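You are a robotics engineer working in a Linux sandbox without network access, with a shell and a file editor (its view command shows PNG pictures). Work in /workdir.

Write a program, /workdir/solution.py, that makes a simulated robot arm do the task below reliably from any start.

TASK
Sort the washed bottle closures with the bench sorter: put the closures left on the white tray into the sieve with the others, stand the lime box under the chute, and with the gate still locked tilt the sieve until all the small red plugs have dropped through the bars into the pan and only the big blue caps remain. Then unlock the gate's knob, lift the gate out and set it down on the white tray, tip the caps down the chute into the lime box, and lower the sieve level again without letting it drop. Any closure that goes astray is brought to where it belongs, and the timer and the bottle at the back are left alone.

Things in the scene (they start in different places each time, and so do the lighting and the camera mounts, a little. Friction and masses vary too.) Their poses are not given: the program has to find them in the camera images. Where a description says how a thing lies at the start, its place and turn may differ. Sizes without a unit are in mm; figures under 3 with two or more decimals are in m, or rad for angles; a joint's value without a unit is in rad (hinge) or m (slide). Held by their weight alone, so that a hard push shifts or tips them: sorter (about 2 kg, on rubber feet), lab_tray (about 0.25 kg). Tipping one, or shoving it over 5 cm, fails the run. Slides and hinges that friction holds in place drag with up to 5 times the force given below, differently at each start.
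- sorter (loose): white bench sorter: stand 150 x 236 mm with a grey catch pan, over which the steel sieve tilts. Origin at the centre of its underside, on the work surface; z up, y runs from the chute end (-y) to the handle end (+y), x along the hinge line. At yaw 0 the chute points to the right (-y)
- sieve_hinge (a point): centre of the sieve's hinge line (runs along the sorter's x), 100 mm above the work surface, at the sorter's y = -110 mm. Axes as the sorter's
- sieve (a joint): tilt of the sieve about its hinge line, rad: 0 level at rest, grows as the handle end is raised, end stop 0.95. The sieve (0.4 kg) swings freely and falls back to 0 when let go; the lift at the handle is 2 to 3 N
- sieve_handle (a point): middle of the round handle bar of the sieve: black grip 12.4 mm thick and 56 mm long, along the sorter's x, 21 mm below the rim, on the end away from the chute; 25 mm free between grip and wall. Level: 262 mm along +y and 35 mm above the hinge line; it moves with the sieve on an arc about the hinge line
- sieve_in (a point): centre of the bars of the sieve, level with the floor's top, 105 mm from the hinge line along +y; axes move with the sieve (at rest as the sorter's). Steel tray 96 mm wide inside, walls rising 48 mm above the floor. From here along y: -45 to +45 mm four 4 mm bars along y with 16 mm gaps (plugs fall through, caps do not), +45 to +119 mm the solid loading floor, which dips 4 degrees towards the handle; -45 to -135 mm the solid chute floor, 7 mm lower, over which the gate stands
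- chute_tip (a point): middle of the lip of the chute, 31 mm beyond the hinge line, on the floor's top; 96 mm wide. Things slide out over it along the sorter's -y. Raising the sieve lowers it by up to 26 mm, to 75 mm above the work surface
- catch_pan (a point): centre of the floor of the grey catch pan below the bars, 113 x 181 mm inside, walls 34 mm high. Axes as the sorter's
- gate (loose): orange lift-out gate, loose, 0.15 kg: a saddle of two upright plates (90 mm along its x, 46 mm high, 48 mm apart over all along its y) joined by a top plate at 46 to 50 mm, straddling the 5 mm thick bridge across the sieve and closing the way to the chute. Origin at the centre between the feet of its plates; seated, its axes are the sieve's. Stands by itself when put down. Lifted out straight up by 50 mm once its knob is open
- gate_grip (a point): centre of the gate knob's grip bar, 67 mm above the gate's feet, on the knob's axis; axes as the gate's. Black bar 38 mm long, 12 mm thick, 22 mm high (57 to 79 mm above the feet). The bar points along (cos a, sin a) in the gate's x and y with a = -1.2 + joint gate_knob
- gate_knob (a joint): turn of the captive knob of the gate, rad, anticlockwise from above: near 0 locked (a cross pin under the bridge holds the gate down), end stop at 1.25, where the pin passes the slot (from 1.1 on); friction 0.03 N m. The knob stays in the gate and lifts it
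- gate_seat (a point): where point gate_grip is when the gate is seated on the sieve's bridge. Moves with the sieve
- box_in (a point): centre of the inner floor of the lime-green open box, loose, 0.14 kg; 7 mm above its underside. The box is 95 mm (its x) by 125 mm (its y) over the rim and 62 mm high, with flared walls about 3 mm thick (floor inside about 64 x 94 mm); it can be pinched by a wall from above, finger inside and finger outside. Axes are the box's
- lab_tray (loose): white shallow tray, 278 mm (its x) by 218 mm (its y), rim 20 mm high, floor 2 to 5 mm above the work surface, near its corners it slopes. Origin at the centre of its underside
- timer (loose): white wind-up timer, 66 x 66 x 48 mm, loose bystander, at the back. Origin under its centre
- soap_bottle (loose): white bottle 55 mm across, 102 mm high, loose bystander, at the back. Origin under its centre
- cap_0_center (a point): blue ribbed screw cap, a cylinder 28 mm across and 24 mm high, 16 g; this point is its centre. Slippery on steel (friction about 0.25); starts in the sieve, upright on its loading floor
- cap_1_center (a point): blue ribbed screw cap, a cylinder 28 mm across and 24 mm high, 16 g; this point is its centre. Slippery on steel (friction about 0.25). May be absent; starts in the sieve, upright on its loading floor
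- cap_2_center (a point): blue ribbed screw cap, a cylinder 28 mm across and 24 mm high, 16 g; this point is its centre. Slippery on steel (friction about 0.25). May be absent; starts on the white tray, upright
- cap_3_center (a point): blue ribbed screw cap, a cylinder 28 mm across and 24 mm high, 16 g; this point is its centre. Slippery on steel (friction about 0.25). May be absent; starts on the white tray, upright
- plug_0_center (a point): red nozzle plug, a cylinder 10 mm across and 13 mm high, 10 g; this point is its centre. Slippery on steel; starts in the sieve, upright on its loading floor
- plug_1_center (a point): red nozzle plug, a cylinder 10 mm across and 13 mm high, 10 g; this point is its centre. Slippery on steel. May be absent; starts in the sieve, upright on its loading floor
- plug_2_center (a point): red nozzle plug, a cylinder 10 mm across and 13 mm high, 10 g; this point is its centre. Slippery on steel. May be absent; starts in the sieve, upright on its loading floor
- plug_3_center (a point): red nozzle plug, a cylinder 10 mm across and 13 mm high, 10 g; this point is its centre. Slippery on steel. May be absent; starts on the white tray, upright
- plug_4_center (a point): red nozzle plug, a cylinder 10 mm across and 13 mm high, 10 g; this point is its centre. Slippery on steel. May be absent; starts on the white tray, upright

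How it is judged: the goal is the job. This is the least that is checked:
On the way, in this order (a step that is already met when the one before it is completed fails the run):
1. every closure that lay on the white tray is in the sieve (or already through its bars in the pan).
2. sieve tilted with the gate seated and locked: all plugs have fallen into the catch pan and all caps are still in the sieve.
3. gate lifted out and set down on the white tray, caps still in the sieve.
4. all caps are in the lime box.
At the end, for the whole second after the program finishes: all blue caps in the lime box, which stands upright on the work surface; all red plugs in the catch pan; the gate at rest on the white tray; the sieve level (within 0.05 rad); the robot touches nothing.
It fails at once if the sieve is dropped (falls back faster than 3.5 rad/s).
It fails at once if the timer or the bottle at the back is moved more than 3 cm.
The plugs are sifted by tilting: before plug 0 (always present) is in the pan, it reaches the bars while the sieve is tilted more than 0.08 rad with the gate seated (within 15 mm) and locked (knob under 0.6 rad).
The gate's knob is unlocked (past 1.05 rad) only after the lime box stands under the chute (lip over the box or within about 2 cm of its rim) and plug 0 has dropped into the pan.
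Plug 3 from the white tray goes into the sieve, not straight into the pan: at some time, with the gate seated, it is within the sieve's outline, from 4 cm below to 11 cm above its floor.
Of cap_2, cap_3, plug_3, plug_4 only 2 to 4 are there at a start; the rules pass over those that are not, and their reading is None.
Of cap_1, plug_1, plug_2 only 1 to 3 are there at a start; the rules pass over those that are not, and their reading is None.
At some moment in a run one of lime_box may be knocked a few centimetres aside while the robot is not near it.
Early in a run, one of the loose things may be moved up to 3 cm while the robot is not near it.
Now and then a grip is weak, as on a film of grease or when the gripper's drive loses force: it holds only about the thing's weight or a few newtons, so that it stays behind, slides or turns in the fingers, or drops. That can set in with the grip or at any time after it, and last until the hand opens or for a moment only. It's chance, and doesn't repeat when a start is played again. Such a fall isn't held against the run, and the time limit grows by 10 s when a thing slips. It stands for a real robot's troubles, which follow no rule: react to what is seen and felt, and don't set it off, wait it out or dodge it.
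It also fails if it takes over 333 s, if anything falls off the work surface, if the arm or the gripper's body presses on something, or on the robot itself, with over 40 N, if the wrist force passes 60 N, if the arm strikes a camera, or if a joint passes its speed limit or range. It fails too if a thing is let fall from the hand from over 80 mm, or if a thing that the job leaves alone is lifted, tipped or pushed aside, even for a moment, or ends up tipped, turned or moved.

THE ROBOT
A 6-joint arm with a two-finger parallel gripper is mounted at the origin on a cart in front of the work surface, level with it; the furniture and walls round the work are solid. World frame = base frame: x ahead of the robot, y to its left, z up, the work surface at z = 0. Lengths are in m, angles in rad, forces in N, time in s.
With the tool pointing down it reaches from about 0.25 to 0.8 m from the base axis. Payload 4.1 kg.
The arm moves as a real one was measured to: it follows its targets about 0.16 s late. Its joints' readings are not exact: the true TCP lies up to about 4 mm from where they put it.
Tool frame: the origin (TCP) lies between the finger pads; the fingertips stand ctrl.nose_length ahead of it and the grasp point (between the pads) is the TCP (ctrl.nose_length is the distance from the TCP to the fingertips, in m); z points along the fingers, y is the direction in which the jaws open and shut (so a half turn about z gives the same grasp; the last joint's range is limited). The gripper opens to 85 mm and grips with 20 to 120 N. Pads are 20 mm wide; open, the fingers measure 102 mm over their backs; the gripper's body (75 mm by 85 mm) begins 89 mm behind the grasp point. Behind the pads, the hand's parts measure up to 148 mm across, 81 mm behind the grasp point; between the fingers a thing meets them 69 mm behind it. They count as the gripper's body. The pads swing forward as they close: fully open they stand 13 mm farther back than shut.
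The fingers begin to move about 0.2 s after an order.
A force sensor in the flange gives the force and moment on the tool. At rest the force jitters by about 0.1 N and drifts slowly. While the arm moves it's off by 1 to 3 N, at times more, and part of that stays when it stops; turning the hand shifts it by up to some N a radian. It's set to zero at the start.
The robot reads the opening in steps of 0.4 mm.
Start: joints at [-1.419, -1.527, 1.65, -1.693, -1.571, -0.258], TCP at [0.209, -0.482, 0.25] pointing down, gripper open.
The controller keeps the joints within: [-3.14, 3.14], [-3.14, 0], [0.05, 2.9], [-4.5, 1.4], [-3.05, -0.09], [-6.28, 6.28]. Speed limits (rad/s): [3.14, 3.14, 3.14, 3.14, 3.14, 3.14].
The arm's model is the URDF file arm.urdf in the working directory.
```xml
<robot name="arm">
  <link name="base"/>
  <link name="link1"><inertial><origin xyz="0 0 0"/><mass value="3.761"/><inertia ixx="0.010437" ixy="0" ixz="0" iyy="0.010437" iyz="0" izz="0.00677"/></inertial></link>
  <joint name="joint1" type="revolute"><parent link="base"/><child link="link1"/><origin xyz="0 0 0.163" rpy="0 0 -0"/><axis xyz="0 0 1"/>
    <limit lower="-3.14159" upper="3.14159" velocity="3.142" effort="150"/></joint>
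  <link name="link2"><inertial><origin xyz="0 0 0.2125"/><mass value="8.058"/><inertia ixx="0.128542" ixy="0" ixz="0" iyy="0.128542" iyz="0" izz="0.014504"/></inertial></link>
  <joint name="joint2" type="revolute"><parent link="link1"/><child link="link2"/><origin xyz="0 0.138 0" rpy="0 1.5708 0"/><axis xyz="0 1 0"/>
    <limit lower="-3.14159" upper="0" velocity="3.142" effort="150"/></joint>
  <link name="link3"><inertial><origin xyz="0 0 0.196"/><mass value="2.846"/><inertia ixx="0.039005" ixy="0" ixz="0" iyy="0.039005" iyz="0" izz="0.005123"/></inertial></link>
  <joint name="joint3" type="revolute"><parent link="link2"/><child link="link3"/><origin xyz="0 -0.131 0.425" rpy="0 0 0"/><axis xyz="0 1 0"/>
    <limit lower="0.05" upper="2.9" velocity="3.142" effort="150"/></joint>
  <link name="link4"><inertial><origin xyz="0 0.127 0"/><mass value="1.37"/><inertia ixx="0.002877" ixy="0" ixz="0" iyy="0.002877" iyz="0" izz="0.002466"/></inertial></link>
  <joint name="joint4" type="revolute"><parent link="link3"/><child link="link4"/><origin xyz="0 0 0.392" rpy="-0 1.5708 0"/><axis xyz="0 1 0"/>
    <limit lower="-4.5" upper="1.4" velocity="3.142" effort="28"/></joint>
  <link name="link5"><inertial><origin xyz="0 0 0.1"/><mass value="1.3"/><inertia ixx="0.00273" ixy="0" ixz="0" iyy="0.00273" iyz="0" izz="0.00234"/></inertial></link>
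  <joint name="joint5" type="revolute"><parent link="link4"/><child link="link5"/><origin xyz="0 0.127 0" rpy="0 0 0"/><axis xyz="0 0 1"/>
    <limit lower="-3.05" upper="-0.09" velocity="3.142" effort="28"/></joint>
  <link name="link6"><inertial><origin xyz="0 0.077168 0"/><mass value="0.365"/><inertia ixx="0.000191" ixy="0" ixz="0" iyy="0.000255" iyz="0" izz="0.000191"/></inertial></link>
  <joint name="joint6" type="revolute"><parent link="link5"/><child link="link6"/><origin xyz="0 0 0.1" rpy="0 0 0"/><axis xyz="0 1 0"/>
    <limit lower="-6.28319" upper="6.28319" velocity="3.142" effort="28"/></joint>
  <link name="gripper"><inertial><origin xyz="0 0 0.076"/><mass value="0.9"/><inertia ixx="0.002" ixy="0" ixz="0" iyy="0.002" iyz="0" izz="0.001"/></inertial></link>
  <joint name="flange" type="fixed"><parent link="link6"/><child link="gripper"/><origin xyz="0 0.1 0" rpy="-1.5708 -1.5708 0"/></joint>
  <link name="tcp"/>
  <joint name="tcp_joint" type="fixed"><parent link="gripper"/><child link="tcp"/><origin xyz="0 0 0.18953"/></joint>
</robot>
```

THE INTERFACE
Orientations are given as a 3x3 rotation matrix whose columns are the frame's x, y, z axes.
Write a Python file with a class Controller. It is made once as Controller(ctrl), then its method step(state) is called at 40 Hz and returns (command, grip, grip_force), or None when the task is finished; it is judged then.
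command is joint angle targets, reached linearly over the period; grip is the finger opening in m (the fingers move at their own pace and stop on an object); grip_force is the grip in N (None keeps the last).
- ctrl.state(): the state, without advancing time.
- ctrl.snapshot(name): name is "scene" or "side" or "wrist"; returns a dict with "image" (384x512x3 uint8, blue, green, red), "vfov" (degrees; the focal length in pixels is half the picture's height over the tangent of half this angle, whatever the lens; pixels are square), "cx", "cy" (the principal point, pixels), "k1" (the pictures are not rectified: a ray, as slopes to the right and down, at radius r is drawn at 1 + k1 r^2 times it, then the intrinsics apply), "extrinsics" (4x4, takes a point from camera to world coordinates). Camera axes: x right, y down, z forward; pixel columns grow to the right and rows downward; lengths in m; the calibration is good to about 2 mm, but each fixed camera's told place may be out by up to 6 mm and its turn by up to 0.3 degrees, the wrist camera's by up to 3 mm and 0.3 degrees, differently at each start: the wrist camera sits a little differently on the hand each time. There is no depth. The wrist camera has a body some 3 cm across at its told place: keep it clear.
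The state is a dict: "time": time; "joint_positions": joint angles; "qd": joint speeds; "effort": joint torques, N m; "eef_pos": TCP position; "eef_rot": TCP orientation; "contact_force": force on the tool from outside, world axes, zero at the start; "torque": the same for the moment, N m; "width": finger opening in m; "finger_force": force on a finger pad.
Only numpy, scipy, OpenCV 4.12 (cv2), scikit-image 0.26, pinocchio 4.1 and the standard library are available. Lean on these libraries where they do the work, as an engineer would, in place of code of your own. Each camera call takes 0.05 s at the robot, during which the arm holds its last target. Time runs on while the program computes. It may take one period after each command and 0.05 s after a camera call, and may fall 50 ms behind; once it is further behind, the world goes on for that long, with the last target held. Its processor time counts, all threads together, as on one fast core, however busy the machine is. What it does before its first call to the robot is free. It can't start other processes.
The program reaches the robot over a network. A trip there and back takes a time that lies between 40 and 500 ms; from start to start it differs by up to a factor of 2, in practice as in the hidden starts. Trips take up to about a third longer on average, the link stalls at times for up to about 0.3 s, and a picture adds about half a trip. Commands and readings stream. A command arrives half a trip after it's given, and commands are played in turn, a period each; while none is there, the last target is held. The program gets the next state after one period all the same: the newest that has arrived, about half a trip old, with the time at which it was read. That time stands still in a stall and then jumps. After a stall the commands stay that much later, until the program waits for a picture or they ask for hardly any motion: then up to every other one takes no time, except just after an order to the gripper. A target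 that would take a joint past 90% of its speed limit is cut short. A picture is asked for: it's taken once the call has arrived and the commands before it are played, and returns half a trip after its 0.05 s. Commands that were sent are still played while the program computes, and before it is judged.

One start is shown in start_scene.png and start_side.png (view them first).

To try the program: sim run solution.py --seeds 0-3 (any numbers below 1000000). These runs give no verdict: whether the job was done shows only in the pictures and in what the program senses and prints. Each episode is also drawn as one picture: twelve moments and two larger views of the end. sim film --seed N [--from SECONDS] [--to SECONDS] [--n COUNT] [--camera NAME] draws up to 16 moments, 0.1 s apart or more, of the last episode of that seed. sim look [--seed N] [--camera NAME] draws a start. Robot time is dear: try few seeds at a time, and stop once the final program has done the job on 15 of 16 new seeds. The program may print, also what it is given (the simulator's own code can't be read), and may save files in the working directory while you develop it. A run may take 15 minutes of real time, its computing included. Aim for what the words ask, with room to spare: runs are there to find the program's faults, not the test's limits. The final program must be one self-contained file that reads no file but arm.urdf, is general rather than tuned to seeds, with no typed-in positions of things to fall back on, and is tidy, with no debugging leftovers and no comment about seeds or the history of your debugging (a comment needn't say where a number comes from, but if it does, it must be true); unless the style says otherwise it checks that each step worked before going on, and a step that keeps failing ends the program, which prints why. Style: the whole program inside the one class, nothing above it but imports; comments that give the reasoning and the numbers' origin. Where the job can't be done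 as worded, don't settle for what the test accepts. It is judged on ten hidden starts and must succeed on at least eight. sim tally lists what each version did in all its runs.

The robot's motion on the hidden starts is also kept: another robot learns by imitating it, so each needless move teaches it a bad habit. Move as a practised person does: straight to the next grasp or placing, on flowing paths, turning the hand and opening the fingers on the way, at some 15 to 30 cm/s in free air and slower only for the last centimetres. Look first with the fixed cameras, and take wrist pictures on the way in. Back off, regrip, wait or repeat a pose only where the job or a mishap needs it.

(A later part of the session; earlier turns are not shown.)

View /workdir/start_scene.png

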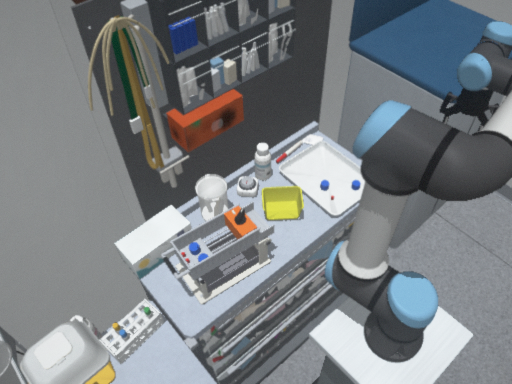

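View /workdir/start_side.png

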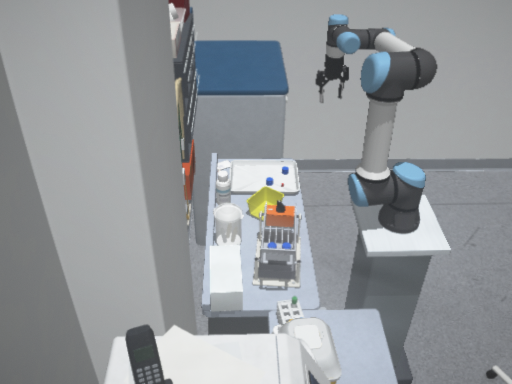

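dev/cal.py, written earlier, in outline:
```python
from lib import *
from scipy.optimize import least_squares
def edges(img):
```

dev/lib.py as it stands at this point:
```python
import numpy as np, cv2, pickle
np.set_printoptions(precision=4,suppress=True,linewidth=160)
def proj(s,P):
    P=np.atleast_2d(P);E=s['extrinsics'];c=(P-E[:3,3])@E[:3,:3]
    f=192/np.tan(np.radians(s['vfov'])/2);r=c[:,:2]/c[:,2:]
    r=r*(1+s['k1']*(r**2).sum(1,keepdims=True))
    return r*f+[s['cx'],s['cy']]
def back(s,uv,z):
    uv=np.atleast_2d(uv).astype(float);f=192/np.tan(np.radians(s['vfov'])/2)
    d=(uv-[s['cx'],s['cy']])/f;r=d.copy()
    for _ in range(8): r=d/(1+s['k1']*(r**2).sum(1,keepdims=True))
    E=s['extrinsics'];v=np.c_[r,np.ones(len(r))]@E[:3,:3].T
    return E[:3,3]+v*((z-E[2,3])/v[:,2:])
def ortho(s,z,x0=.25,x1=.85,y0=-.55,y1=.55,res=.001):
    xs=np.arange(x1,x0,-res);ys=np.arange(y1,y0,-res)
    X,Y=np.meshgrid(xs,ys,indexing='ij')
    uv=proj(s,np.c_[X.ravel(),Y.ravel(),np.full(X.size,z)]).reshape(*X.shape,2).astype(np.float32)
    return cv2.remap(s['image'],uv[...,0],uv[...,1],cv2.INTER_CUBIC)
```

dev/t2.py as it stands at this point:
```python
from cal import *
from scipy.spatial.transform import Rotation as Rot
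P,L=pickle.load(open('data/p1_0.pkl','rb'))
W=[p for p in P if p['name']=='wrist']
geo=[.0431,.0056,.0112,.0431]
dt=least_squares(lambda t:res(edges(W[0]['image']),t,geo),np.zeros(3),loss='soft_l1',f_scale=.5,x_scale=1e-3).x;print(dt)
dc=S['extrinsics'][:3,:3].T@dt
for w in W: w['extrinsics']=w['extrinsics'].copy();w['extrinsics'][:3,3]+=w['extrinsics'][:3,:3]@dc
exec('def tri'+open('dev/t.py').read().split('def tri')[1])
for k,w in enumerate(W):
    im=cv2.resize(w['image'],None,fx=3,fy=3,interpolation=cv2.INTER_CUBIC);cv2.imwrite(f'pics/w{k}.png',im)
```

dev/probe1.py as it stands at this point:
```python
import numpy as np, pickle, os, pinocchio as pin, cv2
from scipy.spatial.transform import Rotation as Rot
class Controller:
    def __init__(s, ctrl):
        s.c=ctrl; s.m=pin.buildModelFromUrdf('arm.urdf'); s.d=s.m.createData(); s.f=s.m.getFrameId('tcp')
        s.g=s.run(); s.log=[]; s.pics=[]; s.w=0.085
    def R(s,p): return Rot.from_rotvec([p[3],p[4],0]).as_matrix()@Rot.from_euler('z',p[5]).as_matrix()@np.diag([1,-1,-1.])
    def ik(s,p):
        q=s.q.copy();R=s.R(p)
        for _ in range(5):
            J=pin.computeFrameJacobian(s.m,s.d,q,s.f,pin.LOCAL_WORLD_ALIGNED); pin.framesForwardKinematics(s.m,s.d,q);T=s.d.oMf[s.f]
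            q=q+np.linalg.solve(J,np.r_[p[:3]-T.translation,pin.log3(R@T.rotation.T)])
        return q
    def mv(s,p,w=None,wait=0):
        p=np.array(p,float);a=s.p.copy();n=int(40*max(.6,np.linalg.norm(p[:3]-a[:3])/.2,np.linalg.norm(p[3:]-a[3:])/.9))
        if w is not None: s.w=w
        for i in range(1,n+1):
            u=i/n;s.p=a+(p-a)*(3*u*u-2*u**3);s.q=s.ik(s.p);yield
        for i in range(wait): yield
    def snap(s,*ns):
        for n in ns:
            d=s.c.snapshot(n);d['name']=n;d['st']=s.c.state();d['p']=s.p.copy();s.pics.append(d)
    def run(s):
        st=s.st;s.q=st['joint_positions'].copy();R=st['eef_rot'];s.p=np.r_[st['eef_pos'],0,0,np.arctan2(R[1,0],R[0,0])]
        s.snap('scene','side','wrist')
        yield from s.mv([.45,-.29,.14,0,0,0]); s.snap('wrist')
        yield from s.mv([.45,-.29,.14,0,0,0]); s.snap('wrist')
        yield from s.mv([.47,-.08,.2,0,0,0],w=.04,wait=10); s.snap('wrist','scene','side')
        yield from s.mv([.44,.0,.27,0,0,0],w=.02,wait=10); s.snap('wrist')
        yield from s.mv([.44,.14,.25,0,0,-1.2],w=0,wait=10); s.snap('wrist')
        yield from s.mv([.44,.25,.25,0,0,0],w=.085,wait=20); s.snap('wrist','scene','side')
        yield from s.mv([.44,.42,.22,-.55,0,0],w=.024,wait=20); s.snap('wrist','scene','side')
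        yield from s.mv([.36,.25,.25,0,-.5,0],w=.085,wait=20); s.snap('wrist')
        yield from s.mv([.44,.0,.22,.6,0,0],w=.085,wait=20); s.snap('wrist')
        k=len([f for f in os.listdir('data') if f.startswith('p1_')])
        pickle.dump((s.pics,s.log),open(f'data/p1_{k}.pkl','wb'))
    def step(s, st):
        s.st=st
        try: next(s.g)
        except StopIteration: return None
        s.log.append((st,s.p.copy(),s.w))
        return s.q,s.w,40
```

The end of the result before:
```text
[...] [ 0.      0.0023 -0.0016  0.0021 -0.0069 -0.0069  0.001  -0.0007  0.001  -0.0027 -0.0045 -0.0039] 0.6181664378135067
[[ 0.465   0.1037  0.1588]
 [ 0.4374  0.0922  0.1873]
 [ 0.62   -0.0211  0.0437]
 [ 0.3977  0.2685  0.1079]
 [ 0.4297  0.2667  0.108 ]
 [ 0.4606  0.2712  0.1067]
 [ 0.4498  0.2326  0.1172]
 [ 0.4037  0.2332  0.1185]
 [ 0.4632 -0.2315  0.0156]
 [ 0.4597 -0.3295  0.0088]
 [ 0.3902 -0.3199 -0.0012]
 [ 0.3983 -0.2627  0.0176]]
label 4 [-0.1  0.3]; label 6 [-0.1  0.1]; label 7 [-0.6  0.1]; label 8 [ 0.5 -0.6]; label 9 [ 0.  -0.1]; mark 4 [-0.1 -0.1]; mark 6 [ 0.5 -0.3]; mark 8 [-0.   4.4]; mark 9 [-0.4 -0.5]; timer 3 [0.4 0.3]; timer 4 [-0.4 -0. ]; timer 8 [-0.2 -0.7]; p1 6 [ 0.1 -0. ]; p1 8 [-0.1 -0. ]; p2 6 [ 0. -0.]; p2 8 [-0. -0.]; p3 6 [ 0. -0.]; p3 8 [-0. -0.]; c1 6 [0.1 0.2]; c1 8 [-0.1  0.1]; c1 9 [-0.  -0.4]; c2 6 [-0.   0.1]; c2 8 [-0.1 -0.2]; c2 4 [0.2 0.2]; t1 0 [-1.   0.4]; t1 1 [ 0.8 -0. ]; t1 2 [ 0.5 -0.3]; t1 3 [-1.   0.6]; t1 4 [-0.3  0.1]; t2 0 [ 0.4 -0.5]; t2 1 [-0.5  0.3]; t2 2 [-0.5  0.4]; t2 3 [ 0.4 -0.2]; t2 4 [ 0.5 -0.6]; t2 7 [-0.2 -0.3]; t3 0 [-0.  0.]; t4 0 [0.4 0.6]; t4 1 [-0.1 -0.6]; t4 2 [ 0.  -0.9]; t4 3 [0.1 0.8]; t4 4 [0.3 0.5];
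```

```bash
cd /workdir; cat > dev/t4.py <<'E'
from cal import *
P,L=pickle.load(open('data/p1_0.pkl','rb'))
W=[p for p in P if p['name']=='wrist']
s=dict(S);s['extrinsics']=S['extrinsics'].copy();s['extrinsics'][:3,3]+=[.0013,-.0009,.0008]
out=[]
for k in (5,4,3,2):
    ys=np.arange(-.08,.08,.0004);zs=np.arange(.03,-.1,-.0004);Z,Y=np.meshgrid(zs,ys,indexing='ij')
    uv=proj(s,np.c_[np.full(Z.size,.012),Y.ravel(),Z.ravel()]).reshape(*Z.shape,2).astype(np.float32)
    im=cv2.remap(W[k]['image'],uv[...,0],uv[...,1],cv2.INTER_CUBIC,borderValue=(255,255,255));im=(255*(im/255.)**.6).astype(np.uint8)
    for z in np.arange(.02,-.1,-.02): v=int((.03-z)/.0004);cv2.line(im,(0,v),(400,v),(0,0,255));cv2.putText(im,'%d'%round(z*1e3),(0,v),0,.4,(0,0,255))
    for y in np.arange(-.06,.07,.02): u=int((y+.08)/.0004);cv2.line(im,(u,0),(u,400),(0,160,0))
    out.append(im)
F=[p['image'] for p in P if p['name']!='wrist'][2:]
a=np.hstack(out);b=np.vstack([np.hstack(F[0::2]),np.hstack(F[1::2])])
cv2.imwrite('pics/a.png',np.vstack([a[:,:1536],b]))
E
python dev/t4.py
```

View /workdir/pics/a.png

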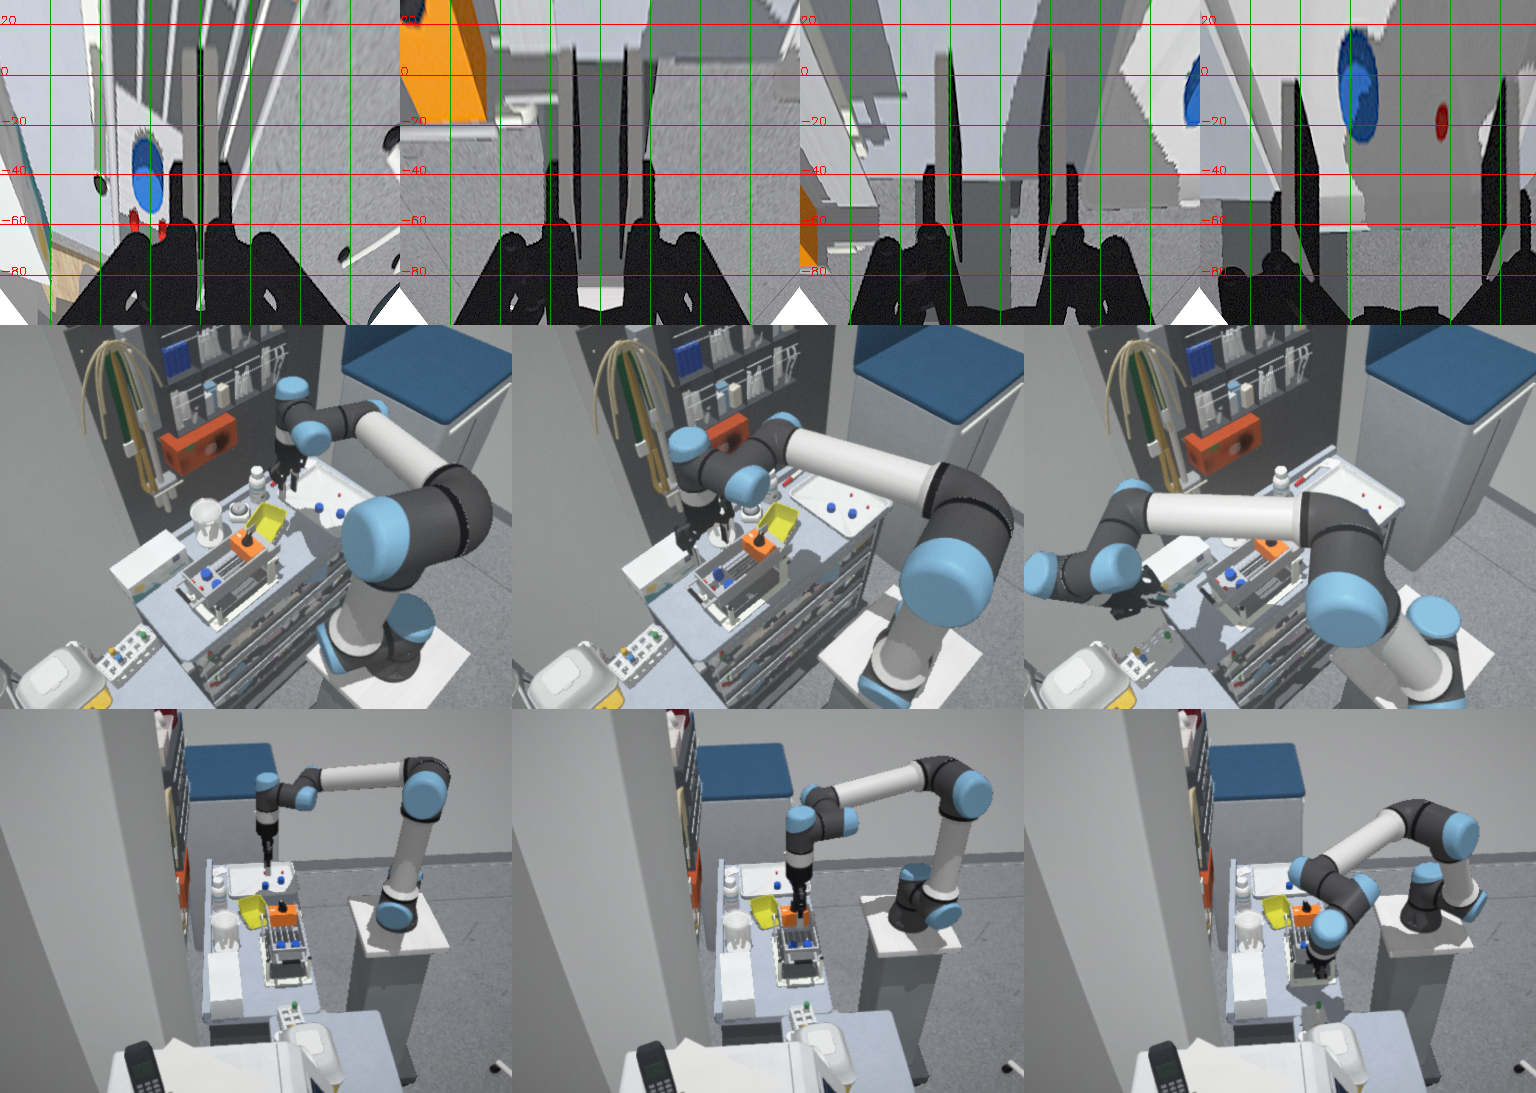

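```bash
cd /workdir; python - <<'E'
s=open('dev/probe1.py').read()
a=s.index("        yield from s.mv([.45,-.29,.14");b=s.index("    def step")
s=s[:a]+'''        yield from s.mv([.42,-.29,.1,0,0,0],w=0); s.snap('wrist')
        yield from s.mv([.39,-.125,.1,0,0,0])
        yield from s.mv([.365,-.135,.027,0,0,0],wait=20)
        f0=s.st['contact_force'][2];o=[]
        while s.st['contact_force'][2]-f0<14 and s.p[2]>.008:
            s.p[2]-=.0001;s.q=s.ik(s.p);yield
            o.append((s.p[2]*1e3,s.st['eef_pos'][2]*1e3,s.st['contact_force'][2]-f0))
        for i in range(20):
            yield
            o.append((s.p[2]*1e3,s.st['eef_pos'][2]*1e3,s.st['contact_force'][2]-f0))
        print(np.array(o)[-48::3].round(1).tolist())
        yield from s.mv([.38,-.13,.1,0,0,0])
        pickle.dump((s.pics,s.log),open('data/p2_%d.pkl'%(abs(s.pics[0]['extrinsics'][0,3])*1e5),'wb'))
'''+s[b:]
open('dev/probe2.py','w').write(s)
E
sim run dev/probe2.py --seeds 2-5
```

```text
seed 2: stopped at 7.99 s: the force at the wrist passed 60 N (7.99 s)
  peaks (forces smoothed over 0.04 s; joint_speed as a share of its limit): {'wrist_N': 60.3, 'joint_speed': 0.18}
seed 3: stopped at 7.77 s: the force at the wrist passed 60 N (7.77 s)
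  peaks (forces smoothed over 0.04 s; joint_speed as a share of its limit): {'wrist_N': 60.93, 'joint_speed': 0.18}
seed 4: stopped at 7.53 s: the force at the wrist passed 60 N (7.53 s)
  peaks (forces smoothed over 0.04 s; joint_speed as a share of its limit): {'wrist_N': 60.02, 'joint_speed': 0.18}
seed 5: stopped at 7.85 s: the force at the wrist passed 60 N (7.85 s)
  peaks (forces smoothed over 0.04 s; joint_speed as a share of its limit): {'wrist_N': 60.07, 'joint_speed': 0.18}
seed 2 drawn, picture: /workdir/pics/film_7_2.png
seed 3 drawn, picture: /workdir/pics/film_7_3.png
seed 4 drawn, picture: /workdir/pics/film_7_4.png
seed 5 drawn, picture: /workdir/pics/film_7_5.png
4 run
```

```bash
cd /workdir; sed -i 's/-.135,.027/-.135,.023/; s/f0<14/f0<2.5/; s/s.p\[2\]-=.0001/s.p[2]-=.00003/; s/\[-48::3\].round(1)/[-30::3].round(2)/' dev/probe2.py; sim run dev/probe2.py --seeds 2-5
```

```text
seed 2: ran (12.64 s)
  peaks (forces smoothed over 0.04 s; joint_speed as a share of its limit): {'wrist_N': 18.87, 'joint_speed': 0.2}
  printed:
    [[16.91, 17.35, -0.29], [16.82, 17.26, -0.38], [16.73, 17.16, -0.29], [16.64, 17.07, 3.47], [16.64, 17.06, 6.1], [16.64, 17.05, 8.85], [16.64, 17.02, 13.5], [16.64, 17.0, 15.88], [16.64, 17.0, 16.31], [16.64, 17.0, 16.26]]
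seed 3: ran (12.44 s)
  peaks (forces smoothed over 0.04 s; joint_speed as a share of its limit): {'wrist_N': 18.92, 'joint_speed': 0.21}
  printed:
    [[16.91, 17.31, -0.29], [16.82, 17.2, -0.29], [16.73, 17.15, -0.07], [16.64, 17.07, 3.03], [16.64, 17.06, 7.39], [16.64, 17.03, 11.54], [16.64, 17.01, 14.66], [16.64, 16.99, 15.95], [16.64, 17.02, 16.54], [16.64, 17.0, 16.71]]
seed 4: ran (12.02 s)
  peaks (forces smoothed over 0.04 s; joint_speed as a share of its limit): {'wrist_N': 13.96, 'joint_speed': 0.21}
  printed:
    [[17.03, 17.35, -0.05], [16.94, 17.26, -0.0], [16.85, 17.17, -0.11], [16.76, 17.1, 2.97], [16.76, 17.07, 6.65], [16.76, 17.04, 8.82], [16.76, 17.04, 11.43], [16.76, 17.03, 12.65], [16.76, 17.01, 12.75], [16.76, 17.02, 12.64]]
seed 5: ran (12.41 s)
  peaks (forces smoothed over 0.04 s; joint_speed as a share of its limit): {'wrist_N': 15.25, 'joint_speed': 0.2}
  printed:
    [[17.0, 17.41, 0.57], [16.91, 17.27, 0.44], [16.82, 17.18, 0.57], [16.73, 17.09, 4.1], [16.73, 17.07, 6.63], [16.73, 17.05, 9.65], [16.73, 17.04, 12.54], [16.73, 17.03, 13.11], [16.73, 17.02, 13.95], [16.73, 17.02, 13.7]]
seed 2 drawn, picture: /workdir/pics/film_11_2.png
seed 3 drawn, picture: /workdir/pics/film_11_3.png
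seed 4 drawn, picture: /workdir/pics/film_11_4.png
seed 5 drawn, picture: /workdir/pics/film_11_5.png
4 run
```

```bash
cd /workdir; cat > solution.py <<'E'
import os

import cv2
import numpy as np
import pinocchio as pin
from scipy.ndimage import uniform_filter
from scipy.optimize import least_squares


class Controller:
    """Sorts bottle closures with the bench sorter.

    The job is one generator (`job`); each `yield` is one control period.

    A hand pose is (x, y, z, lean about x, lean about y, yaw). With all three angles 0 the
    fingers point down, the jaws open along y and the wrist camera is on the +x side.
    A thing's pose is (x, y, z, yaw). The sieve's frame has its origin at the centre of the
    hinge line, the sorter's axes at rest, and tilts with the sieve.

    The fixed cameras say roughly where things are. Every grasp is then measured with the
    wrist camera from a few centimetres before it, where the errors of the joint readings
    cancel. A probe on the bench showed the arm to be as stiff as 40 N/mm, too stiff to feel
    for a surface over this link, so fingers and things stop 2 to 3 mm short of surfaces.
    """

    class GaveUp(Exception):
        """A step keeps failing; the message says which."""

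    PERIOD = 0.025
    TRIES = 4
    FAST, SLOW = 0.28, 0.07     # m/s in free air and over the last centimetres
    ACCEL = 0.9                 # m/s^2
    LEVER = 0.17                # m of path that 1 rad of turn counts as: 1.6 rad/s at most
    BUMP = 12.0                 # N that mean contact; motion alone gives 1 to 3 N

    # Sieve frame, from the task's description. The hinge is 100 mm up; the floor is
    # 35 + 21 - 48 = 8 mm above it and the chute 7 mm lower.
    HINGE_Z, FLOOR, CHUTE, RIM, HALF_WIDTH = 0.100, 0.008, 0.001, 0.058, 0.048
    LIP_Y, BARS_Y, LOADING_Y, END_Y = -0.031, 0.060, 0.150, 0.224
    HANDLE = np.array([0.0, 0.262, 0.035])
    SEAT = np.array([0.0, 0.0455, 0.008])       # the seated gate's origin, measured in pictures
    # The box's rim is 47.5 mm from its centre and the stand ends at y = -8 mm. This leaves
    # 9 mm between the two and the lip 14 mm inside the rim.
    BOX_Y = -0.0645
    TRAY_FLOOR, BOX_FLOOR = 0.0035, 0.007

    SIZE = {"cap": (0.028, 0.024), "plug": (0.010, 0.013)}      # diameter, height
    # OpenCV hue range and least saturation, read off pictures in light and in shadow.
    COLOUR = {"cap": (103, 120, 150), "plug": (172, 4, 130),
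              "gate": (7, 19, 140), "box": (24, 40, 110)}

    def __init__(self, ctrl):
        self.ctrl = ctrl
        beside = os.path.join(os.path.dirname(os.path.abspath(__file__)), "arm.urdf")
        self.model = pin.buildModelFromUrdf(beside if os.path.exists(beside) else "arm.urdf")
        self.data = self.model.createData()
        self.tcp = self.model.getFrameId("tcp")
        self.state = self.q = self.pose = None
        self.opening, self.force = 0.085, 20.0
        self.camera_shift = np.zeros(3)
        self.sorter = self.box = self.tray = self.gate = None
        self.gate_seated = True
        self.tilt = 0.0
        self.held = None        # the opening at which the thing in hand was gripped
        self.to_fetch = []      # closures known to lie where they don't belong
        self.routine = self.job()

    def step(self, state):
        self.state = state
        try:
            next(self.routine)
        except StopIteration:
            return None
        except self.GaveUp as why:
            print("Giving up:", why)
            return None
        return self.q, self.opening, self.force

    # ------------------------------------------------------------------ the job

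    def job(self):
        self.first_look()
        yield from self.fetch_closures()
        yield from self.place_box()
        yield from self.sift()
        yield from self.remove_gate()
        yield from self.pour()
        print("Done: caps in the box, plugs in the pan, gate on the tray, sieve level.")

    def first_look(self):
        """Find everything with the fixed cameras and calibrate the wrist camera."""
        rot = self.state["eef_rot"]
        self.q = np.array(self.state["joint_positions"])
        self.pose = np.r_[self.state["eef_pos"], 0, 0, np.arctan2(rot[1, 0], rot[0, 0])]
        fixed = [self.picture("scene"), self.picture("side")]
        self.calibrate(self.picture("wrist"))
        self.box = self.find(fixed, "box")
        self.gate = self.find(fixed, "gate")
        if self.box is None or self.gate is None:
            raise self.GaveUp("the fixed cameras don't show the lime box and the gate")
        # The gate looks the same after a half turn; the chute is on the side of the box.
        if self.local(self.gate, self.box[:3])[1] > 0:
            self.gate[3] = self.wrap(self.gate[3] + np.pi)
        self.sorter = np.r_[self.world(self.gate, -self.SEAT)[:2], self.HINGE_Z, self.gate[3]]
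        self.tray = self.find_tray(fixed)
        for pic in fixed:
            self.note(pic)

    def fetch_closures(self):
        """Bring each known misplaced closure to the sieve or, once the gate is out, a cap
        to the box."""
        failures = 0
        while self.to_fetch:
            if failures > 2 * self.TRIES:
                raise self.GaveUp("a closure can't be picked up and carried")
            item = min(self.to_fetch, key=lambda c: np.linalg.norm(c["at"] - self.pose[:3]))
            grip = yield from self.pick_closure(item, failures)
            if grip is None:
                failures += 1
                continue
            to_box = item["kind"] == "cap" and not self.gate_seated
            put = self.put_in_box if to_box else self.put_in_sieve
            if not (yield from put(item["kind"], grip)):
                failures += 1
                print("A", item["kind"], "slipped out of the fingers; looking for it.")
                yield from self.search_for_strays()

    def pick_closure(self, item, failures):
        """Grip a closure. Returns the TCP's height above its underside, or None."""
        kind = item["kind"]
        grasp, opening = self.plan_pick(item, failures)
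        self.opening = opening
        yield from self.travel(grasp + [0, 0, 0.065, 0, 0, 0])
        pic = self.picture("wrist")
        self.update_box([pic])
        seen = [c for c in self.note(pic) if c["kind"] == kind]
        self.forget(item)
        seen = [c for c in seen if np.linalg.norm(c["at"] - item["at"]) < 0.05]
        if not seen:
            return None
        item = min(seen, key=lambda c: np.linalg.norm(c["at"] - item["at"]))
        grasp, self.opening = self.plan_pick(item, failures)
        if not (yield from self.descend(grasp)):
            return None
        diameter, height = self.SIZE[kind]
        if not (yield from self.close(20.0, 0.7 * diameter, np.hypot(diameter, height) + 0.002)):
            yield from self.release(opening)
            return None
        self.forget(item)
        return grasp[2] - (item["at"][2] - height / 2)

    def put_in_sieve(self, kind, grip):
        """Carry the closure in hand to a free place in the sieve. False if it was lost."""
        if not (yield from self.travel(self.sieve_view())):
            return False
        pic = self.picture("wrist")
        self.update_sorter(pic)
        self.update_box([pic])
        place, opening = self.plan_place(kind, grip, self.note(pic))
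        yield from self.descend(place, clear_z=self.HINGE_Z + self.RIM + grip + 0.012)
        if self.lost():
            return False
        yield from self.release(opening)
        return True

    def put_in_box(self, kind, grip):
        """Lower the cap in hand into the part of the box that the chute leaves open."""
        x, y, _ = self.world(self.sorter, [0, self.BOX_Y - 0.012, 0])
        centre = self.local(self.box, [x, y, 0])[:2].clip([-0.02, -0.012], [0.02, 0.012])
        # Let go above two layers of caps; the fall is 48 mm at most.
        spot = self.world(self.box, np.r_[centre, self.BOX_FLOOR + 0.048 + grip])
        yaw = self.nearest_yaw(self.box[3] - np.pi / 2, -np.pi / 2)
        if not (yield from self.travel(np.r_[spot, 0, 0, yaw], approach=0.04)):
            return False
        yield from self.release(self.SIZE[kind][0] + 0.012)
        return True

    def search_for_strays(self):
        """After a drop, look here and then along the bench until the stray is seen."""
        self.held = None
        self.opening = 0.085
        known = len(self.to_fetch)
        yield from self.wait(0.5)
        self.note(self.picture("wrist"))
        stops = [self.box, self.world(self.sorter, [0, 0.14, 0]), self.tray]
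        for stop in sorted(stops, key=lambda p: np.linalg.norm(p[:2] - self.pose[:2])):
            if len(self.to_fetch) > known:
                return
            yield from self.travel(np.r_[stop[0] - 0.03, stop[1], 0.27, 0, 0, 0])
            self.note(self.picture("wrist"))

    def box_error(self):
        """The box's offset from its place under the chute: sieve x, y and turn."""
        x, y, _ = self.local(self.sorter, self.box[:3])
        return x, y - self.BOX_Y, self.wrap(self.box[3] - self.sorter[3], np.pi)

    def box_in_place(self):
        """True if the box is under the whole lip and reaches 65 mm or more beyond it."""
        x, y, turn = self.box_error()
        return abs(x) < 0.012 and -0.009 < y < 0.016 and abs(turn) < 0.14

    def place_box(self):
        """Pinch the box by a long wall and stand it under the chute, long side to the lip."""
        for _ in range(self.TRIES + 1):
            if self.box_in_place():
                return
            self.opening = 0.036
            yield from self.travel(self.backed_off(self.plan_box_grip()[0], 0.085))
            if not self.update_box([self.picture("wrist")]):
                self.update_box([self.picture("scene"), self.picture("side")])
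                continue
            grasp, wall_yaw = self.plan_box_grip()
            if not (yield from self.descend(grasp)):
                continue
            if (yield from self.close(40.0, 0.001, 0.014)):
                yield from self.carry_box(grasp, wall_yaw)
            yield from self.release(0.030)
            # Straight out over the rim, then a look from where the whole box is in view.
            yield from self.travel(self.box_view())
            pic = self.picture("wrist")
            if not self.update_box([pic]):
                self.update_box([self.picture("scene"), self.picture("side")])
            self.note(pic)
        if not self.box_in_place():
            raise self.GaveUp("the box can't be stood under the chute")

    def carry_box(self, grasp, wall_yaw):
        """Move the gripped box 18 mm above the bench, which keeps its rim under the chute."""
        start = np.r_[self.box[:3], wall_yaw]
        hold = self.local(start, grasp[:3])
        origin = self.local(self.sorter, start[:3])
        turn = self.wrap(wall_yaw - self.sorter[3])

        def hand(share, lift):
            # Away from the things at the back first, turning later, and never nearer to
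            # the stand than at the start or the end.
            left = turn * (1 - share ** 1.5)
            x = origin[0] * (1 - share) ** 1.5
            y = origin[1] + (self.BOX_Y - origin[1]) * share
            if 0 < share < 1:
                reach = 0.0505 * abs(np.sin(left)) + 0.0355 * abs(np.cos(left)) + 0.012
                y = min(y, self.BOX_Y + 0.0475 - reach)
            box = np.r_[self.world(self.sorter, [x, y, 0])[:2], start[2] + lift,
                        self.sorter[3] + left]
            lean = self.turn_z(left - turn)[:2, :2] @ grasp[3:5]
            return np.r_[self.world(box, hold), lean, grasp[5] + left - turn]

        legs = [(hand(0, 0.018), self.SLOW)]
        legs += [(hand(s, 0.018), 0.18) for s in (0.2, 0.4, 0.6, 0.8)]
        legs += [(hand(1, 0.014), 0.18), (hand(1, 0.0015), 0.05)]
        yield from self.move(legs, blend=0.012)
        self.box = np.r_[self.world(self.sorter, [0, self.BOX_Y, 0])[:2], start[2],
                         self.sorter[3]]

    def sift(self):
        """Tilt with the gate locked until no plug is left in the sieve or astray."""
        for _ in range(self.TRIES):
            yield from self.tilt_until_free_of("plug")
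            yield from self.travel(self.sieve_view(0.12))
            pic = self.picture("wrist")
            self.update_sorter(pic)
            self.update_box([pic])
            left = [c for c in self.note(pic) if c["kind"] == "plug" and c["on"] == "sieve"]
            if not left and not self.to_fetch:
                return
            yield from self.fetch_closures()
        raise self.GaveUp("a plug stays in the sieve")

    def pour(self):
        """Tip the caps into the box, then put right whatever went astray."""
        for _ in range(self.TRIES + 1):
            yield from self.travel(self.box_view())
            pic = self.picture("wrist")
            self.update_box([pic])
            self.note(pic)
            yield from self.place_box()
            yield from self.tilt_until_free_of("cap")
            yield from self.travel(self.sieve_view(0.16))
            fixed = [self.picture("scene")]
            pic = self.picture("wrist")
            self.update_box([pic] + fixed)
            left = [c for c in self.note(pic) if c["on"] in ("sieve", "chute")]
            self.to_fetch = [c for c in self.to_fetch if c["on"] != "chute"]
            left += [c for c in self.to_fetch if c["kind"] == "plug"]
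            yield from self.fetch_closures()
            if not left:
                return
        raise self.GaveUp("a closure stays in the sieve")

    def tilt_until_free_of(self, kind):
        """Take the handle, tilt until no closure of this kind is seen in the sieve, lower
        the sieve and let go. The caller checks the result from above."""
        grasp = yield from self.take_handle()
        if kind == "cap" and not self.box_in_place():
            yield from self.release(0.028)
            return
        # Sliding starts at about atan(0.25) + the floor's 4 degree dip = 0.31 rad. Passing
        # that slowly keeps the closures slow; each further try goes steeper.
        for top in (0.52, 0.66, 0.80):
            legs = [(0.16, 0.45), (0.42, 0.2), (top, 0.3)]
            if not (yield from self.swing(grasp, legs)):
                break
            yield from self.wait(0.4)
            seen = self.closures(self.picture("wrist"))
            if not any(c["kind"] == kind and c["on"] in ("sieve", "chute") for c in seen):
                break
            if top < 0.80:
                yield from self.swing(grasp, [(0.12, 0.5)])
        if self.lost():
            print("The handle slipped out of the fingers.")
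            self.tilt = 0.0
        else:
            # 0.004 rad is 1 mm short of the rests, so the hand doesn't press on them.
            yield from self.swing(grasp, [(0.07, 0.5), (0.004, 0.15)])
            self.tilt = 0.0
        yield from self.release(0.028)

    def take_handle(self):
        """Grip the handle bar and return the hand's pose."""
        for _ in range(self.TRIES):
            self.opening = 0.026
            yield from self.travel(self.backed_off(self.plan_handle_grip(), 0.06))
            pic = self.picture("wrist")
            self.update_box([pic])
            if not self.update_handle(pic):
                yield from self.travel(self.sieve_view())
                self.update_sorter(self.picture("wrist"))
                continue
            grasp = self.plan_handle_grip()
            if not (yield from self.descend(grasp)):
                continue
            if (yield from self.close(25.0, 0.009, 0.017)):
                return grasp
            yield from self.release(0.026)
        raise self.GaveUp("the sieve's handle can't be gripped")

    def swing(self, grasp, legs):
        """Move the hand with the sieve about the hinge; legs are (tilt, rad/s)."""
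        hinge, axis = self.sorter[:3], self.turn_z(self.sorter[3])[:, 0]
        lean = grasp[3:5] @ axis[:2]
        radius = np.linalg.norm(grasp[:3] - hinge)
        path, tilt = [], self.tilt
        for goal, rate in legs:
            for a in np.linspace(tilt, goal, 2 + int(abs(goal - tilt) / 0.04))[1:]:
                at = hinge + pin.exp3(axis * a) @ (grasp[:3] - hinge)
                path.append((np.r_[at, axis[:2] * (lean + a), grasp[5]],
                             rate * np.hypot(radius, self.LEVER)))
            tilt = goal
        yield from self.move(path)
        self.tilt = self.pose[3:5] @ axis[:2] - lean
        return not self.lost()

    def remove_gate(self):
        """Unlock the knob, lift the gate out and stand it on the tray."""
        for _ in range(self.TRIES + 2):
            if self.gate_seated:
                yield from self.place_box()
                grip = yield from self.unlock_and_lift()
            else:
                grip = yield from self.pick_fallen_gate()
            if grip is not None:
                yield from self.put_gate_on_tray(grip)
            yield from self.locate_gate()
            if np.all(abs(self.local(self.tray, self.gate[:3])) < [0.085, 0.06, 0.02]):
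                return
        raise self.GaveUp("the gate can't be brought to the tray")

    def unlock_and_lift(self):
        """Turn the knob and start the gate out of its seat. Returns the TCP's height above
        the gate's feet, or None."""
        self.opening = 0.036
        yield from self.travel(self.backed_off(self.plan_knob_grip(-1.2), 0.04))
        pic = self.picture("wrist")
        if not self.update_gate(pic):
            return None
        self.update_box([pic])
        if not self.box_in_place():
            return None
        grasp = self.plan_knob_grip(self.knob_direction(pic))
        if not (yield from self.descend(grasp)):
            return None
        if (yield from self.close(50.0, 0.009, 0.016)):
            # The pin passes from 1.1 rad to the stop at 1.25. At 1.19 the bar points
            # 0.01 rad short of the sieve's x.
            unlocked = np.r_[grasp[:5], self.sorter[3] - 0.01]
            yield from self.move([(unlocked, 1.2 * self.LEVER)])
            yield from self.settle()
            # A pin that caught would lift the free sieve with some 11 N, so the first
            # millimetres are slow and watched. The feet clear the bridge after 50 mm.
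            up = np.array([0, 0, 1.0, 0, 0, 0])
            legs = [(unlocked + 0.007 * up, 0.015), (unlocked + 0.05 * up, 0.1)]
            if (yield from self.move(legs, limit=7.0)):
                return grasp[2] - self.gate[2]
            if not self.lost():
                yield from self.move([(unlocked + 0.001 * up, 0.03)])
        yield from self.release(0.036)
        return None

    def put_gate_on_tray(self, grip):
        """Carry the gate over the middle of the tray and set it down there."""
        yaw = self.nearest_yaw(self.tray[3], self.pose[5])
        place = np.r_[self.tray[:2], self.TRAY_FLOOR + grip + 0.003, 0, 0, yaw]
        if (yield from self.travel(place + [0, 0, 0.035, 0, 0, 0], hang=grip)):
            # The gate may have slid down the fingers; measure how far below them it hangs.
            self.gate = np.r_[self.pose[:2], self.pose[2] - grip, self.gate[3] + yaw
                              - self.sorter[3]]
            if self.update_gate(self.picture("wrist"), height_known=False):
                place[2] += np.clip(self.pose[2] - grip - self.gate[2], 0, 0.03)
            yield from self.descend(place)
        if self.lost():
            print("The gate slipped out of the fingers.")
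        yield from self.release(self.state["width"] + 0.024)

    def locate_gate(self):
        """Find the gate after letting go of it, on the way back towards the sorter."""
        yield from self.travel(self.box_view())
        found = self.find([self.picture("scene"), self.picture("side")], "gate", True)
        if found is None:
            raise self.GaveUp("the gate is nowhere to be seen")
        found[3] = self.nearest_yaw(found[3], self.sorter[3])
        self.gate = found
        offset = self.local(self.sorter, found[:3]) - self.SEAT
        self.gate_seated = bool(np.linalg.norm(offset) < 0.02)

    def pick_fallen_gate(self):
        yield
        return None

    # ------------------------------------------------------------------ grasp planning

    def tip(self, opening):
        """How far the fingertips are ahead of the TCP; they swing back 13 mm when open."""
        return self.ctrl.nose_length - 0.013 * (opening / 0.085) ** 2

    def clearance(self, poses, opening, points):
        """For each hand pose, the distance from the hand to the nearest obstacle point.

        The hand is a stack of blocks (half width, half span, front end), read off wrist
        pictures of the fingers; the last two are the linkage and the body as described.
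        """
        half = opening / 2
        blocks = [(0.011, half + 0.009, self.tip(opening)), (0.014, half + 0.015, -0.025),
                  (0.020, half + 0.034, -0.050), (0.020, 0.074, -0.075), (0.038, 0.043, -0.089)]
        rots = np.array([self.rotation(p) for p in poses])
        p = (points[None] - poses[:, None, :3]) @ rots
        x, y, z = abs(p[..., 0]), abs(p[..., 1]), p[..., 2]
        return np.min([np.maximum(np.maximum(x - a, y - b), z - c).min(1)
                       for a, b, c in blocks], axis=0)

    def sorter_points(self):
        """Points along the top edges of the sieve, its hinge brackets, handle and gate."""
        w, end = self.HALF_WIDTH, self.END_Y
        lines = [([-w, end, self.RIM], [w, end, self.RIM]),
                 ([-w, self.LIP_Y, self.CHUTE], [w, self.LIP_Y, self.CHUTE]),
                 (self.HANDLE + [-w, 0, 0.006], self.HANDLE + [w, 0, 0.006])]
        for side in (-1, 1):
            lines += [([side * w, 0.015, self.RIM], [side * w, end, self.RIM]),
                      ([side * w, self.LIP_Y, 0.035], [side * w, 0.015, 0.035]),
                      ([side * 0.072, -0.01, 0.01], [side * 0.072, 0.02, 0.01])]
            y = self.SEAT[1] + side * 0.024
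            lines += [([-w, y, self.RIM], [w, y, self.RIM])]
        if self.gate_seated:
            lines += [(self.SEAT + [-0.007, 0.018, 0.079], self.SEAT + [0.007, -0.018, 0.079])]
        return self.world(self.sorter, np.vstack([self.line(a, b) for a, b in lines]))

    def closure_points(self, closures):
        """Points round the tops of closures."""
        rings = [np.empty((0, 3))]
        for c in closures:
            diameter, height = self.SIZE[c["kind"]]
            rings.append(c["at"] + self.ring(0, 0, diameter / 2, height / 2))
        return np.vstack(rings)

    def rim_points(self, pose, half_x, half_y, z):
        corners = np.array([[1, 1, 1], [-1, 1, 1], [-1, -1, 1], [1, -1, 1]]) * [half_x, half_y, z]
        return self.world(pose, np.vstack([self.line(corners[i - 1], corners[i])
                                           for i in range(4)]))

    def plan_pick(self, item, failures):
        """The grasp and opening for a closure: clear of its neighbours, with little turning."""
        diameter, height = self.SIZE[item["kind"]]
        # Tips 3 mm above the floor for a plug, lower after a miss, as it may lie on its side.
        air = 0.007 if item["kind"] == "cap" else 0.003 if failures == 0 else 0.0015
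        z = item["at"][2] - height / 2 + air + self.tip(diameter)
        others = [c for c in self.to_fetch if c is not item]
        points = np.vstack([self.closure_points(others), self.sorter_points(),
                            self.rim_points(self.box, 0.058, 0.043, 0.062),
                            self.rim_points(self.tray, 0.130, 0.100, 0.020)])
        yaws = np.arange(-9, 7) * np.pi / 12
        poses = np.array([np.r_[item["at"][:2], z, 0, 0, yaw] for yaw in yaws])
        effort = 0.0010 * abs(yaws - self.pose[5]) + 0.0012 * abs(yaws - self.sorter[3])
        options = []
        for play in (0.020, 0.012):
            score = np.minimum(self.clearance(poses, diameter + play, points), 0.008)
            score += 0.3 * play - effort
            options.append((score.max(), poses[score.argmax()], diameter + play))
        return max(options, key=lambda option: option[0])[1:]

    def plan_place(self, kind, grip, closures):
        """Where to set a closure down in the sieve, and the opening that lets it go.

        Plugs go on the loading floor, well back from the bars, so that it is the tilt that
        sifts them. Caps go there too or, leaving that room for plugs, across two bars.
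        """
        diameter = self.SIZE[kind][0]
        opening = diameter + 0.008
        there = [c for c in closures if c["on"] == "sieve"]
        if kind == "cap":
            spots = [(x, y) for x in (-0.02, 0, 0.02) for y in np.arange(0.10, 0.205, 0.008)]
        else:
            spots = [(x, y) for x in np.arange(-0.036, 0.037, 0.004)
                     for y in np.arange(0.168, 0.213, 0.004)]
        spots = np.array([(x, y, self.floor_height(y)) for x, y in spots])
        feet = self.world(self.sorter, spots)
        room = np.full(len(feet), 0.006)
        for c in there:
            gap = np.linalg.norm(feet[:, :2] - c["at"][:2], axis=1)
            room = np.minimum(room, gap - (diameter + self.SIZE[c["kind"]][0]) / 2)
        best = np.argsort(-room, kind="stable")[:max(8, np.sum(room > 0.004))][:70]
        points = np.vstack([self.sorter_points(), self.closure_points(there)])
        points = points[np.linalg.norm(points[:, :2] - feet[best, :2].mean(0), axis=1) < 0.12]
        # Higher releases let the fingers stay above neighbouring plugs or caps.
        options = np.array([(i, drop, turn) for i in best for drop in (0.003, 0.014, 0.026)
                            for turn in (0, -np.pi / 2)])
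        index, drop, turn = options[:, 0].astype(int), options[:, 1], options[:, 2]
        poses = np.c_[feet[index], np.zeros((len(index), 2)), self.sorter[3] + turn]
        poses[:, 2] += grip + drop
        free = np.minimum(self.clearance(poses, opening, points), room[index])
        score = np.minimum(free, 0.004) + 0.05 * np.minimum(free, 0.008)
        score -= 0.09 * drop + 0.0004 * abs(turn)
        score += 0.004 * spots[index, 1] * (1 if kind == "plug" else -1)
        return poses[score.argmax()], opening

    def floor_height(self, y):
        return self.FLOOR - max(y - self.LOADING_Y, 0) * np.tan(np.radians(4))

    def plan_box_grip(self):
        """A pinch on a long wall, and the box's yaw with that wall on its -y side.

        That wall ends up away from the chute. Of the two, the one facing the robot is taken
        unless it means much more turning, which keeps the hand from the things at the back.
        The hand leans with the wall's flare: atan(12.5 / 55) = 0.22 rad.
        """
        yaw = self.nearest_yaw(self.box[3], self.sorter[3] - 0.6)
        frame = np.r_[self.box[:3], yaw]
        lean = 0.22 * self.turn_z(yaw)[:2, 0]
        shifts = np.array([0, -0.012, 0.012, -0.024, 0.024])
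        poses = np.array([np.r_[self.world(frame, [s, -0.0425, 0.055]), lean, yaw]
                          for s in shifts])
        free = self.clearance(poses, 0.036, self.sorter_points())
        return poses[np.argmax(np.minimum(free, 0.008) - 0.05 * abs(shifts))], yaw

    def plan_handle_grip(self):
        """The hand leans 0.5 rad away from the sieve, so that the bar lies on the lower
        finger and the hand is upright at full tilt. With the bar 7 mm ahead of the TCP
        the inner fingertip stays 6 mm from the wall."""
        lean = -0.5 * self.turn_z(self.sorter[3])[:2, 0]
        return self.backed_off(np.r_[self.world(self.sorter, self.HANDLE), lean,
                                     self.sorter[3]], 0.006)

    def plan_knob_grip(self, direction):
        """Fingertips 3 mm above the foot of the bar, which is 57 mm above the gate's feet."""
        return np.r_[self.gate[:2], self.gate[2] + 0.060 + self.tip(0.012), 0, 0,
                     self.gate[3] + direction]

    def sieve_view(self, y=0.14):
        """A pose from which the wrist camera sees the sieve's whole floor past the fingers."""
        return np.r_[self.world(self.sorter, [-0.045, y, 0.13]), 0, 0, self.sorter[3]]

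    def box_view(self):
        return np.r_[self.world(self.sorter, [-0.03, -0.085, 0.10]), 0, 0, self.sorter[3]]

    # ------------------------------------------------------------------ motion

    def move(self, legs, blend=0.03, limit=None):
        """Flow through legs of (pose, speed) with rounded corners and stop at the last.

        Returns False, having stopped early, if the thing in hand is lost or the force
        changes by more than `limit`.
        """
        scale = np.r_[1, 1, 1, [self.LEVER] * 3]
        nodes, speeds = [self.pose * scale], []
        for pose, speed in legs:
            if np.linalg.norm(pose * scale - nodes[-1]) > 2e-4:
                nodes.append(pose * scale)
                speeds.append(speed)
        if not speeds:
            return not self.lost()
        path, allowed = self.round_corners(nodes, speeds, blend)
        steps = np.diff(path, axis=0)
        ds = np.linalg.norm(steps, axis=1)
        bend = np.linalg.norm(np.diff(steps / ds[:, None], axis=0), axis=1) / ds[1:]
        v = np.r_[0, np.minimum(allowed[1:-1], np.sqrt(self.ACCEL / (bend + 1e-9))), 0]
        for i in range(len(ds)):
            v[i + 1] = min(v[i + 1], np.sqrt(v[i] ** 2 + 2 * self.ACCEL * ds[i]))
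        for i in reversed(range(len(ds))):
            v[i] = min(v[i], np.sqrt(v[i + 1] ** 2 + 2 * self.ACCEL * ds[i]))
        times = np.r_[0, np.cumsum(2 * ds / (v[1:] + v[:-1]))]
        ticks = np.arange(1, int(times[-1] / self.PERIOD) + 2) * self.PERIOD
        poses = np.array([np.interp(ticks, times, column) for column in path.T]).T / scale
        calm = self.state["contact_force"]
        for pose in poses:
            self.command(pose)
            yield
            if self.lost():
                return False
            if limit and np.linalg.norm(self.state["contact_force"] - calm) > limit:
                return False
        return True

    @staticmethod
    def round_corners(nodes, speeds, blend):
        """Sample a polyline every 2 mm or less, with parabolas in place of its corners."""
        lengths = np.linalg.norm(np.diff(nodes, axis=0), axis=1)
        path, allowed = [nodes[0]], [speeds[0]]

        def extend(middle, end, speed):
            start = path[-1]
            length = np.linalg.norm(middle - start) + np.linalg.norm(end - middle)
            if length > 1e-6:
                u = np.linspace(0, 1, 4 + int(length / 0.002))[1:, None]
                path.extend((1 - u) ** 2 * start + 2 * u * (1 - u) * middle + u ** 2 * end)
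                allowed.extend(np.interp(u[:, 0], [0, 1], speed))

        for i in range(1, len(nodes) - 1):
            cut = min(blend, lengths[i - 1] / 2, lengths[i] / 2)
            before = nodes[i] + (nodes[i - 1] - nodes[i]) * cut / lengths[i - 1]
            after = nodes[i] + (nodes[i + 1] - nodes[i]) * cut / lengths[i]
            extend((path[-1] + before) / 2, before, [speeds[i - 1]] * 2)
            extend(nodes[i], after, speeds[i - 1:i + 1])
        extend((path[-1] + nodes[-1]) / 2, nodes[-1], [speeds[-1]] * 2)
        return np.array(path), np.array(allowed)

    def skyline(self, xy):
        """The height of what stands within 5 cm, the hand's reach, of points on the bench."""
        points = np.c_[xy, np.zeros(len(xy))]
        x, y, _ = self.local(self.sorter, points).T
        height = np.full(len(xy), 0.03)
        height[np.linalg.norm(xy - self.box[:2], axis=1) < 0.125] = 0.062
        if not self.gate_seated and self.held is None:
            near = np.linalg.norm(xy - self.gate[:2], axis=1) < 0.09
            height[near] = np.maximum(height[near], self.gate[2] + 0.079)
        beside = abs(x) < 0.11
        height[beside & (y > -0.06) & (y < 0.29)] = self.HINGE_Z + 0.041
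        height[beside & (y > -0.02) & (y < 0.255)] = self.HINGE_Z + self.RIM
        if self.gate_seated:
            height[(abs(x) < 0.07) & (abs(y - self.SEAT[1]) < 0.055)] = self.HINGE_Z + 0.087
        return height

    def travel(self, goal, hang=0.025, approach=0.0):
        """Back out along the fingers and go to the goal on a taut arch over what is between.

        `hang` is how far the fingers or their load reach below the TCP; the last `approach`
        metres are along the fingers. False if the thing in hand was lost.
        """
        start, legs = self.pose, []
        depth = self.skyline(start[None, :2])[0] + hang + 0.012 - start[2]
        if depth > 0:
            start = self.backed_off(start, min(depth + 0.008, 0.06))
            legs.append((start, 0.18))
        end = self.backed_off(goal, approach)
        share = np.linspace(0, 1, 41)
        line = start + share[:, None] * (end - start)
        line[1:-1, 2] = np.maximum(line[1:-1, 2], self.skyline(line[1:-1, :2]) + hang + 0.016)
        i = 0
        while i < 40:       # the upper convex hull of the heights
            slope = (line[i + 1:, 2] - line[i, 2]) / (share[i + 1:] - share[i])
            i += 1 + np.flatnonzero(slope > slope.max() - 1e-9)[-1]
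            legs.append((line[i], self.FAST))
        legs.append((goal, self.SLOW))
        return (yield from self.move(legs))

    def descend(self, goal, clear_z=None):
        """Line up with the goal, above `clear_z` if given, and go in along the fingers.
        On a bump, back out again and return False."""
        lined_up = 0.035 if clear_z is None else clear_z - goal[2]
        legs = [(self.backed_off(goal, d), speed)
                for d, speed in ((lined_up, 0.22), (0.015, 0.16), (0, self.SLOW))
                if d == 0 or self.backed_off(goal, d)[2] < self.pose[2] - 0.003]
        turning = abs(goal[5] - self.pose[5]) > 0.2     # turning shifts the force reading
        if (yield from self.move(legs, blend=0.015, limit=self.BUMP * (2 if turning else 1))):
            return True
        if not self.lost():
            yield from self.move([(self.backed_off(self.pose, 0.012), 0.15)])
        return False

    def command(self, pose):
        """Set the joint targets for a hand pose by Newton steps from the last targets."""
        rot, q = self.rotation(pose), self.q
        for _ in range(3):
            jacobian = pin.computeFrameJacobian(self.model, self.data, q, self.tcp,
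                                                pin.LOCAL_WORLD_ALIGNED)
            at = pin.updateFramePlacement(self.model, self.data, self.tcp)
            error = np.r_[pose[:3] - at.translation, pin.log3(rot @ at.rotation.T)]
            q = q + np.linalg.solve(jacobian, error)
        self.q, self.pose = q, pose

    def wait(self, seconds):
        for _ in range(round(seconds / self.PERIOD)):
            yield

    def settle(self):
        """Wait, 1 s at most, until the readings show the arm at its target."""
        for _ in range(40):
            if np.abs(self.state["joint_positions"] - self.q).max() < 0.01:
                return
            yield

    def close(self, force, least, most):
        """Close the fingers. True if they stop on something between `least` and `most` thick."""
        self.opening, self.force = 0.0, force
        begin, readings = self.state["time"], []
        while self.state["time"] < begin + 2.5:
            yield
            now, width = self.state["time"], self.state["width"]
            readings.append((now, width))
            earlier = [w for t, w in readings if t < now - 0.08]
            gripping = self.state["finger_force"] > 0.3 or now > begin + 1.2
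            if width < 0.0006 or (gripping and earlier and abs(earlier[-1] - width) < 0.0005):
                break
        self.held = self.state["width"] if least < self.state["width"] < most else None
        return self.held is not None

    def lost(self):
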